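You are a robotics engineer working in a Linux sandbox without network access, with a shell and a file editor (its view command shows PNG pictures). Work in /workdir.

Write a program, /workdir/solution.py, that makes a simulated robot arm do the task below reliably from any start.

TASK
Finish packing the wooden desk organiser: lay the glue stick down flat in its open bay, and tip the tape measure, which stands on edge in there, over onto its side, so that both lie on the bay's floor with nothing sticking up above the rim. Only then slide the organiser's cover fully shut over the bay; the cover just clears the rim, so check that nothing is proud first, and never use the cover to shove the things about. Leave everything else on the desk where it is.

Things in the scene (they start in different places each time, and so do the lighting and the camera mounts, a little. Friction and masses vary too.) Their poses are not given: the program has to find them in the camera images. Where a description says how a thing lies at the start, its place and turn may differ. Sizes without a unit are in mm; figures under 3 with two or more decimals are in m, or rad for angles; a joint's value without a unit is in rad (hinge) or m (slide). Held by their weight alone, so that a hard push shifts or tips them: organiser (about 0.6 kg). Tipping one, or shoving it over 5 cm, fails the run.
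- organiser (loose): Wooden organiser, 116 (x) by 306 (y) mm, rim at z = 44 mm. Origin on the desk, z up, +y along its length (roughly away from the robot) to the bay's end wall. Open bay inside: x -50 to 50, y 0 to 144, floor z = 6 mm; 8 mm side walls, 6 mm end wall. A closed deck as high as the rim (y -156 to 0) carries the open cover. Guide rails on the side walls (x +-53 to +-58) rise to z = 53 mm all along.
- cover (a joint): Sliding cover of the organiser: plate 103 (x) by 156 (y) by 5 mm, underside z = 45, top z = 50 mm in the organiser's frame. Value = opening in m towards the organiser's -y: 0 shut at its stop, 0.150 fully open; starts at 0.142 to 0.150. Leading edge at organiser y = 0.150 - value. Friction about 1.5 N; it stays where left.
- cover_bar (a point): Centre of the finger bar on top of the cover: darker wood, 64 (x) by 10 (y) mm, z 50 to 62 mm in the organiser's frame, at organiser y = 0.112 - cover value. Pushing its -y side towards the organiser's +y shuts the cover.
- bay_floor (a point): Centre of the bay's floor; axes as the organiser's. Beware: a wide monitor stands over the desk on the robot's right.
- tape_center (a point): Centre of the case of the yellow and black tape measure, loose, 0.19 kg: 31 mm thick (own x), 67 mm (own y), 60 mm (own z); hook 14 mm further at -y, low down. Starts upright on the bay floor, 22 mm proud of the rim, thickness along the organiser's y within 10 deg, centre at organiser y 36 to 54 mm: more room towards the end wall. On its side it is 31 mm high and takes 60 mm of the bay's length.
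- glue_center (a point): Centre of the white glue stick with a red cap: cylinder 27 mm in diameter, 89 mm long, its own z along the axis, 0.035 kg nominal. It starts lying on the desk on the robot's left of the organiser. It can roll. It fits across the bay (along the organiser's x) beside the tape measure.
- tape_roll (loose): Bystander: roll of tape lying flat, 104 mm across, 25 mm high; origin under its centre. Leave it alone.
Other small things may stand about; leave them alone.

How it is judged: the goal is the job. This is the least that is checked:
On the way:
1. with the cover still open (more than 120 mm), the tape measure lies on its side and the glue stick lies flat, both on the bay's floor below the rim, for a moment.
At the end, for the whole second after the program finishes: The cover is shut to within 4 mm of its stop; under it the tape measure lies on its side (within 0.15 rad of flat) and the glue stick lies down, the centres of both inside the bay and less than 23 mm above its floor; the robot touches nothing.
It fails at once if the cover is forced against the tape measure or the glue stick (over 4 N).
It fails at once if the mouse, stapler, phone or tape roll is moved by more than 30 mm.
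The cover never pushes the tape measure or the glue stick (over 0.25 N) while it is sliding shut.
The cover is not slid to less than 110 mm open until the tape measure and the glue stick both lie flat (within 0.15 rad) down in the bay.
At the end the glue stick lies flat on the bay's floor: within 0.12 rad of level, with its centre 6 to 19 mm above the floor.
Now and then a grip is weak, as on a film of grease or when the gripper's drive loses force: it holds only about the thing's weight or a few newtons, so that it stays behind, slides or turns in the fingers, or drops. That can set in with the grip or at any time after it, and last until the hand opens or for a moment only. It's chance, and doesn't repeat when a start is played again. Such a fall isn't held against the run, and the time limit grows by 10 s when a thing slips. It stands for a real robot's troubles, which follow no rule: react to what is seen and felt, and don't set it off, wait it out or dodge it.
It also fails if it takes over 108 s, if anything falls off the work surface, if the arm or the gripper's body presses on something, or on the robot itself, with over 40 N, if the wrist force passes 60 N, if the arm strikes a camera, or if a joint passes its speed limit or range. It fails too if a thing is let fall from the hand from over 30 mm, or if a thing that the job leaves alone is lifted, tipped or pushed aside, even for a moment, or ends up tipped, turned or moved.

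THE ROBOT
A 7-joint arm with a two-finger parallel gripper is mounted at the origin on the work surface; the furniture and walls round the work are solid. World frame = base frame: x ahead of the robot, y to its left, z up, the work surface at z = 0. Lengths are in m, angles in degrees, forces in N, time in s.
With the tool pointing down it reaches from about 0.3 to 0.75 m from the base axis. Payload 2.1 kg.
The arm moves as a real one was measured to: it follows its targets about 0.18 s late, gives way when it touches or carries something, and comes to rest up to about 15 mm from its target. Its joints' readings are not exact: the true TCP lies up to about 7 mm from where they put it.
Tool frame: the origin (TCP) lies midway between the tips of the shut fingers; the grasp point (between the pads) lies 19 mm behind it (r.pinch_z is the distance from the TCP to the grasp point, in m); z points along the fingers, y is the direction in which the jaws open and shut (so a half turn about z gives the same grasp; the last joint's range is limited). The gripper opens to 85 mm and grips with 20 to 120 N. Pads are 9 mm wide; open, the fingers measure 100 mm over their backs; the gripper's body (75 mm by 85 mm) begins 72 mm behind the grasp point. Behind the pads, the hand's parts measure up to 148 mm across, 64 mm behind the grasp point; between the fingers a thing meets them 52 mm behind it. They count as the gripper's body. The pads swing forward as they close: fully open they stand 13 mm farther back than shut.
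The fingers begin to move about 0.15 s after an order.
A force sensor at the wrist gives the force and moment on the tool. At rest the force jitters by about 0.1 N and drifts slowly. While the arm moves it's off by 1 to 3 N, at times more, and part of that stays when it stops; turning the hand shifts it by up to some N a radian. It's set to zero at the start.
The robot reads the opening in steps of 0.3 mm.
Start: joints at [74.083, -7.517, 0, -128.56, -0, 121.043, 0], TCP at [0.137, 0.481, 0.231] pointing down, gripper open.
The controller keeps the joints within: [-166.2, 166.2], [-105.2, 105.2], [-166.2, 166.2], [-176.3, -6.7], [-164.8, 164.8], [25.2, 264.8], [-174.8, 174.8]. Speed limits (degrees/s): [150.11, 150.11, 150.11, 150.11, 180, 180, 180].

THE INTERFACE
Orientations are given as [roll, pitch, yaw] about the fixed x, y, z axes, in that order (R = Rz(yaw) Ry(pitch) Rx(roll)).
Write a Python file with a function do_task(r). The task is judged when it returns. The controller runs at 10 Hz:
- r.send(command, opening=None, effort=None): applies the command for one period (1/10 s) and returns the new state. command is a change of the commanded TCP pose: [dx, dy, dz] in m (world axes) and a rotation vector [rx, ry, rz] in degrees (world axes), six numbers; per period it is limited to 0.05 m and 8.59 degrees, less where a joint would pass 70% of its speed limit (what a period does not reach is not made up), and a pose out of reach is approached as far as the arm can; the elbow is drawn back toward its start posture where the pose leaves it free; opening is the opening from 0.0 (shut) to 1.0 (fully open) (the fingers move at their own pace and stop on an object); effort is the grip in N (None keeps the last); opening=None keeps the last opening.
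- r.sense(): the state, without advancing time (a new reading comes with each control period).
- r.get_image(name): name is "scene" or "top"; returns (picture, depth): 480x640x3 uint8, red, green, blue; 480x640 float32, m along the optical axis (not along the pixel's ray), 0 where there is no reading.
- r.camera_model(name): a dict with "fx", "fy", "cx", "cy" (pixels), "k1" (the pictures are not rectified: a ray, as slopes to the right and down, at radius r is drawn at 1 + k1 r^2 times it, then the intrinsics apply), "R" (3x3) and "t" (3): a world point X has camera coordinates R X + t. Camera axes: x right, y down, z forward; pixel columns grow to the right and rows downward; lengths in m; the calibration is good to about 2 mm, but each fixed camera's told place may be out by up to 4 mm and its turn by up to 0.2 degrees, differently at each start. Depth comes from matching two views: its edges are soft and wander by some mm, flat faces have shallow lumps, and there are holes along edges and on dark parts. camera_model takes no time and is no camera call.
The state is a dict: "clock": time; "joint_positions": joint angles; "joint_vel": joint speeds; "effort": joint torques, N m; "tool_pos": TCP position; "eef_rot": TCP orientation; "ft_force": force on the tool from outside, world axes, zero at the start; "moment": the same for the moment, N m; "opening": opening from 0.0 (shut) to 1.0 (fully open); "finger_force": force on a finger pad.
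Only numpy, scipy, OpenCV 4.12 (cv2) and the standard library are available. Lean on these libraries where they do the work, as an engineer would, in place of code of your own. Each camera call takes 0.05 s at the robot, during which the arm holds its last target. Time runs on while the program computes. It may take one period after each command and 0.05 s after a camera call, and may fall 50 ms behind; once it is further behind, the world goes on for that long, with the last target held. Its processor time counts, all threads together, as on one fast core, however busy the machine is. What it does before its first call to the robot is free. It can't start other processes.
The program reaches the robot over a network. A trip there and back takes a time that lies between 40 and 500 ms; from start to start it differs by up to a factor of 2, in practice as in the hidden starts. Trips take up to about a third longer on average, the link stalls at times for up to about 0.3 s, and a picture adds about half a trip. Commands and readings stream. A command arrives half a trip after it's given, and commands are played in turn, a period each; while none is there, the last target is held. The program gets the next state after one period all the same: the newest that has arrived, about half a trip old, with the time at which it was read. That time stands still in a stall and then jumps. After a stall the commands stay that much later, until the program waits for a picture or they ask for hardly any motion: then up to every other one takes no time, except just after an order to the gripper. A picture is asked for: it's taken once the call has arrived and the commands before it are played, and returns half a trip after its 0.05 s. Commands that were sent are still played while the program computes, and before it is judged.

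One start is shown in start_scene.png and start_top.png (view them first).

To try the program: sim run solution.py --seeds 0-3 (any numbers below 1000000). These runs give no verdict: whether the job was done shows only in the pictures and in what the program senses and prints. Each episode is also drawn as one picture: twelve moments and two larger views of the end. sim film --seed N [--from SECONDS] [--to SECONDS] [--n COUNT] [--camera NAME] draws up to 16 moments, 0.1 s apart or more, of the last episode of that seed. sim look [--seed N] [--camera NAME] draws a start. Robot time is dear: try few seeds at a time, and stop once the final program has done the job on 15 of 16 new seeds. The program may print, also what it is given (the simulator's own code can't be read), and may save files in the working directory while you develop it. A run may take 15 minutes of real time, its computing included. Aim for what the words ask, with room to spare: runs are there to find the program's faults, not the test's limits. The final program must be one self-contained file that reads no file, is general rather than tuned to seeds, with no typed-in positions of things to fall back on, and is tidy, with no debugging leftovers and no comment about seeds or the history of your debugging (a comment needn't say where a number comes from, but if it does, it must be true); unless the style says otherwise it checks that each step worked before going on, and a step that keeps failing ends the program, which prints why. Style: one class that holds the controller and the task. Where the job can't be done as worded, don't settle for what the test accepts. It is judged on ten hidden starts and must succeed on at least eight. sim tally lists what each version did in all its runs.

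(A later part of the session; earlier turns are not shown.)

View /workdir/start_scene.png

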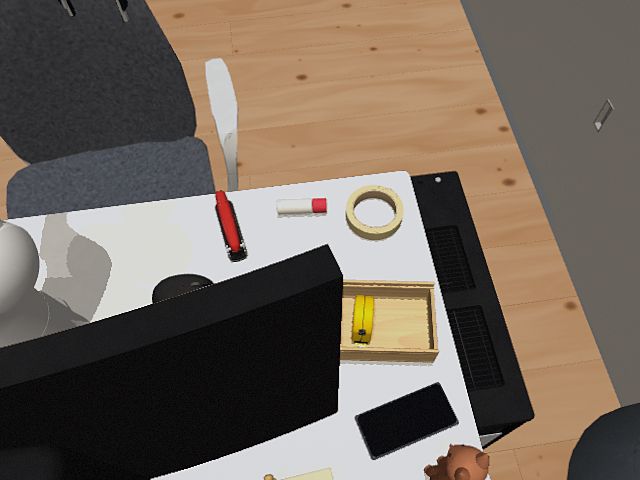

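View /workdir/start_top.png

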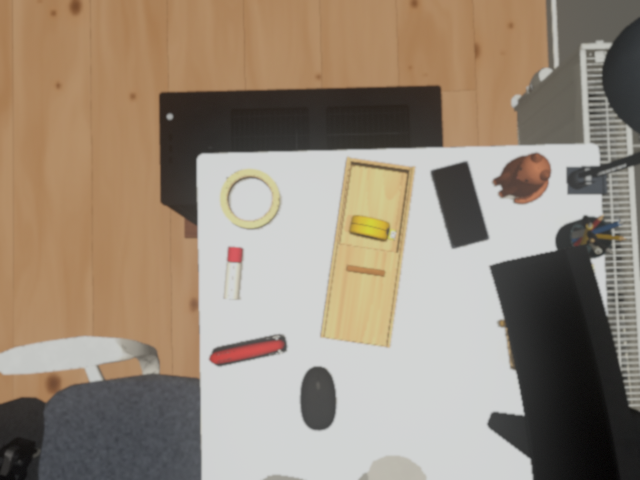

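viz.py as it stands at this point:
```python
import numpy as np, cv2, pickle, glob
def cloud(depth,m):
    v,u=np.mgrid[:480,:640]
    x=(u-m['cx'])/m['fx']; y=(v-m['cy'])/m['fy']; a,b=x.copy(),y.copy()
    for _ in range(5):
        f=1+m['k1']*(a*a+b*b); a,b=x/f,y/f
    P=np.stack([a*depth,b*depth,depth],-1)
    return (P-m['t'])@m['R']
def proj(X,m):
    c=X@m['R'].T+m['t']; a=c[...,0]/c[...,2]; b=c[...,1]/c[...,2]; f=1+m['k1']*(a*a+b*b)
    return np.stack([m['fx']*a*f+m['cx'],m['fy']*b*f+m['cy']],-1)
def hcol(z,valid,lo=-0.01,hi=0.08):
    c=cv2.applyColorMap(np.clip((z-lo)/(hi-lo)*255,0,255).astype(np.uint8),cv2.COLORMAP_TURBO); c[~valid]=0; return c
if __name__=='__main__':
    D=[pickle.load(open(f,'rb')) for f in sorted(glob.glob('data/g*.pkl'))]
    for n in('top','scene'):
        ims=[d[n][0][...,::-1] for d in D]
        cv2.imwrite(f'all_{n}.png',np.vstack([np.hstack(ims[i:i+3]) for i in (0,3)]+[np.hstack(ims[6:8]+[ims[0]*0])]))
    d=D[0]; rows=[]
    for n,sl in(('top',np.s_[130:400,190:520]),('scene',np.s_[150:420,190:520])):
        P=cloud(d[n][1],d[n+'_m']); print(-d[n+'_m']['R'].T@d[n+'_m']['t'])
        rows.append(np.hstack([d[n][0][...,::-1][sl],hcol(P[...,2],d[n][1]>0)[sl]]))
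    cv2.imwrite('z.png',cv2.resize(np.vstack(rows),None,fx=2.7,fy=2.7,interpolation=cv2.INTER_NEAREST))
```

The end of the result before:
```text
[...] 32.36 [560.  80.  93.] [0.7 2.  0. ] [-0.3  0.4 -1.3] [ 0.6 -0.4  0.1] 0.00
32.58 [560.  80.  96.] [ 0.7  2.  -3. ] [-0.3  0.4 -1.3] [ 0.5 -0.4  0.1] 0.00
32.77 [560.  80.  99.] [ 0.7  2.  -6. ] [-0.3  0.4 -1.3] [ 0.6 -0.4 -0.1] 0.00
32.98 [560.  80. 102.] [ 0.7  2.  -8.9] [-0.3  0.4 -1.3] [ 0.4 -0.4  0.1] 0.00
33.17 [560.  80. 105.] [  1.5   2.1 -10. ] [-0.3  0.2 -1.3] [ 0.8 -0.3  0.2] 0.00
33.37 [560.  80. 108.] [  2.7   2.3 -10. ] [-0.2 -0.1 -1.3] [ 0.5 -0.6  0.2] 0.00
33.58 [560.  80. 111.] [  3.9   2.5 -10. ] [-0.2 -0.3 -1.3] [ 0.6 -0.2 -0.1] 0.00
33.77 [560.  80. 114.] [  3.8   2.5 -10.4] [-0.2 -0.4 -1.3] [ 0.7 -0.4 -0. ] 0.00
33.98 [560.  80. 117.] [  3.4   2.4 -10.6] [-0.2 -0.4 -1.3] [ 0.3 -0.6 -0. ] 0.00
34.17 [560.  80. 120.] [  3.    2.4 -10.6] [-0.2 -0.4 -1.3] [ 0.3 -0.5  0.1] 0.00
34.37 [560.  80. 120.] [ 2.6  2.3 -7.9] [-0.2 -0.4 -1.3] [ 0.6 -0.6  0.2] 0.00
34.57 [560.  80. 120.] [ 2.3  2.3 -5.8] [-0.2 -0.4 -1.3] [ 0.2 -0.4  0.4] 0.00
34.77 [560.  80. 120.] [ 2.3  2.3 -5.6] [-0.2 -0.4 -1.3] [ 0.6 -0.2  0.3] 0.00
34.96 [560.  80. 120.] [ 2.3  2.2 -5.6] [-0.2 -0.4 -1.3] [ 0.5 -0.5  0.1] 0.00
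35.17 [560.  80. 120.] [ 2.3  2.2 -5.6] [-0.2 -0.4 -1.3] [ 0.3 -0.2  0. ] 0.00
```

View /workdir/pics/film_9_0.png

```bash
cd /workdir; python3 - <<'E'
from viz import *
log,shots,mt,ms=pickle.load(open('data/probe.pkl','rb'))
rows=[]
for t,sc,s in shots[1:]:
    uv=proj(s['tool_pos'],ms); u,v=uv.astype(int); v0=max(0,v-110)
    sl=np.s_[v0:v0+150,u-75:u+75]
    im=sc[0][...,::-1].copy(); P=cloud(sc[1],ms)
    a=cv2.resize(im[sl],None,fx=4,fy=4,interpolation=cv2.INTER_CUBIC); b=cv2.resize(hcol(P[...,2],sc[1]>0,0,.25)[sl],None,fx=4,fy=4,interpolation=0)
    c=tuple(((uv-[u-75,v0]+.5)*4).astype(int)); cv2.circle(a,c,3,(0,0,255),-1);cv2.circle(b,c,3,(255,255,255),-1)
    rows.append(np.vstack([a,b]))
cv2.imwrite('z.png',np.hstack(rows[:3]));cv2.imwrite('z2.png',np.hstack(rows[3:]))
cv2.imwrite('z3.png',np.vstack([np.hstack([s[0][0][...,::-1] for s in shots[i:i+3]]) for i in(1,4)]))
E
```

View /workdir/z.png

View /workdir/z2.png

View /workdir/z3.png

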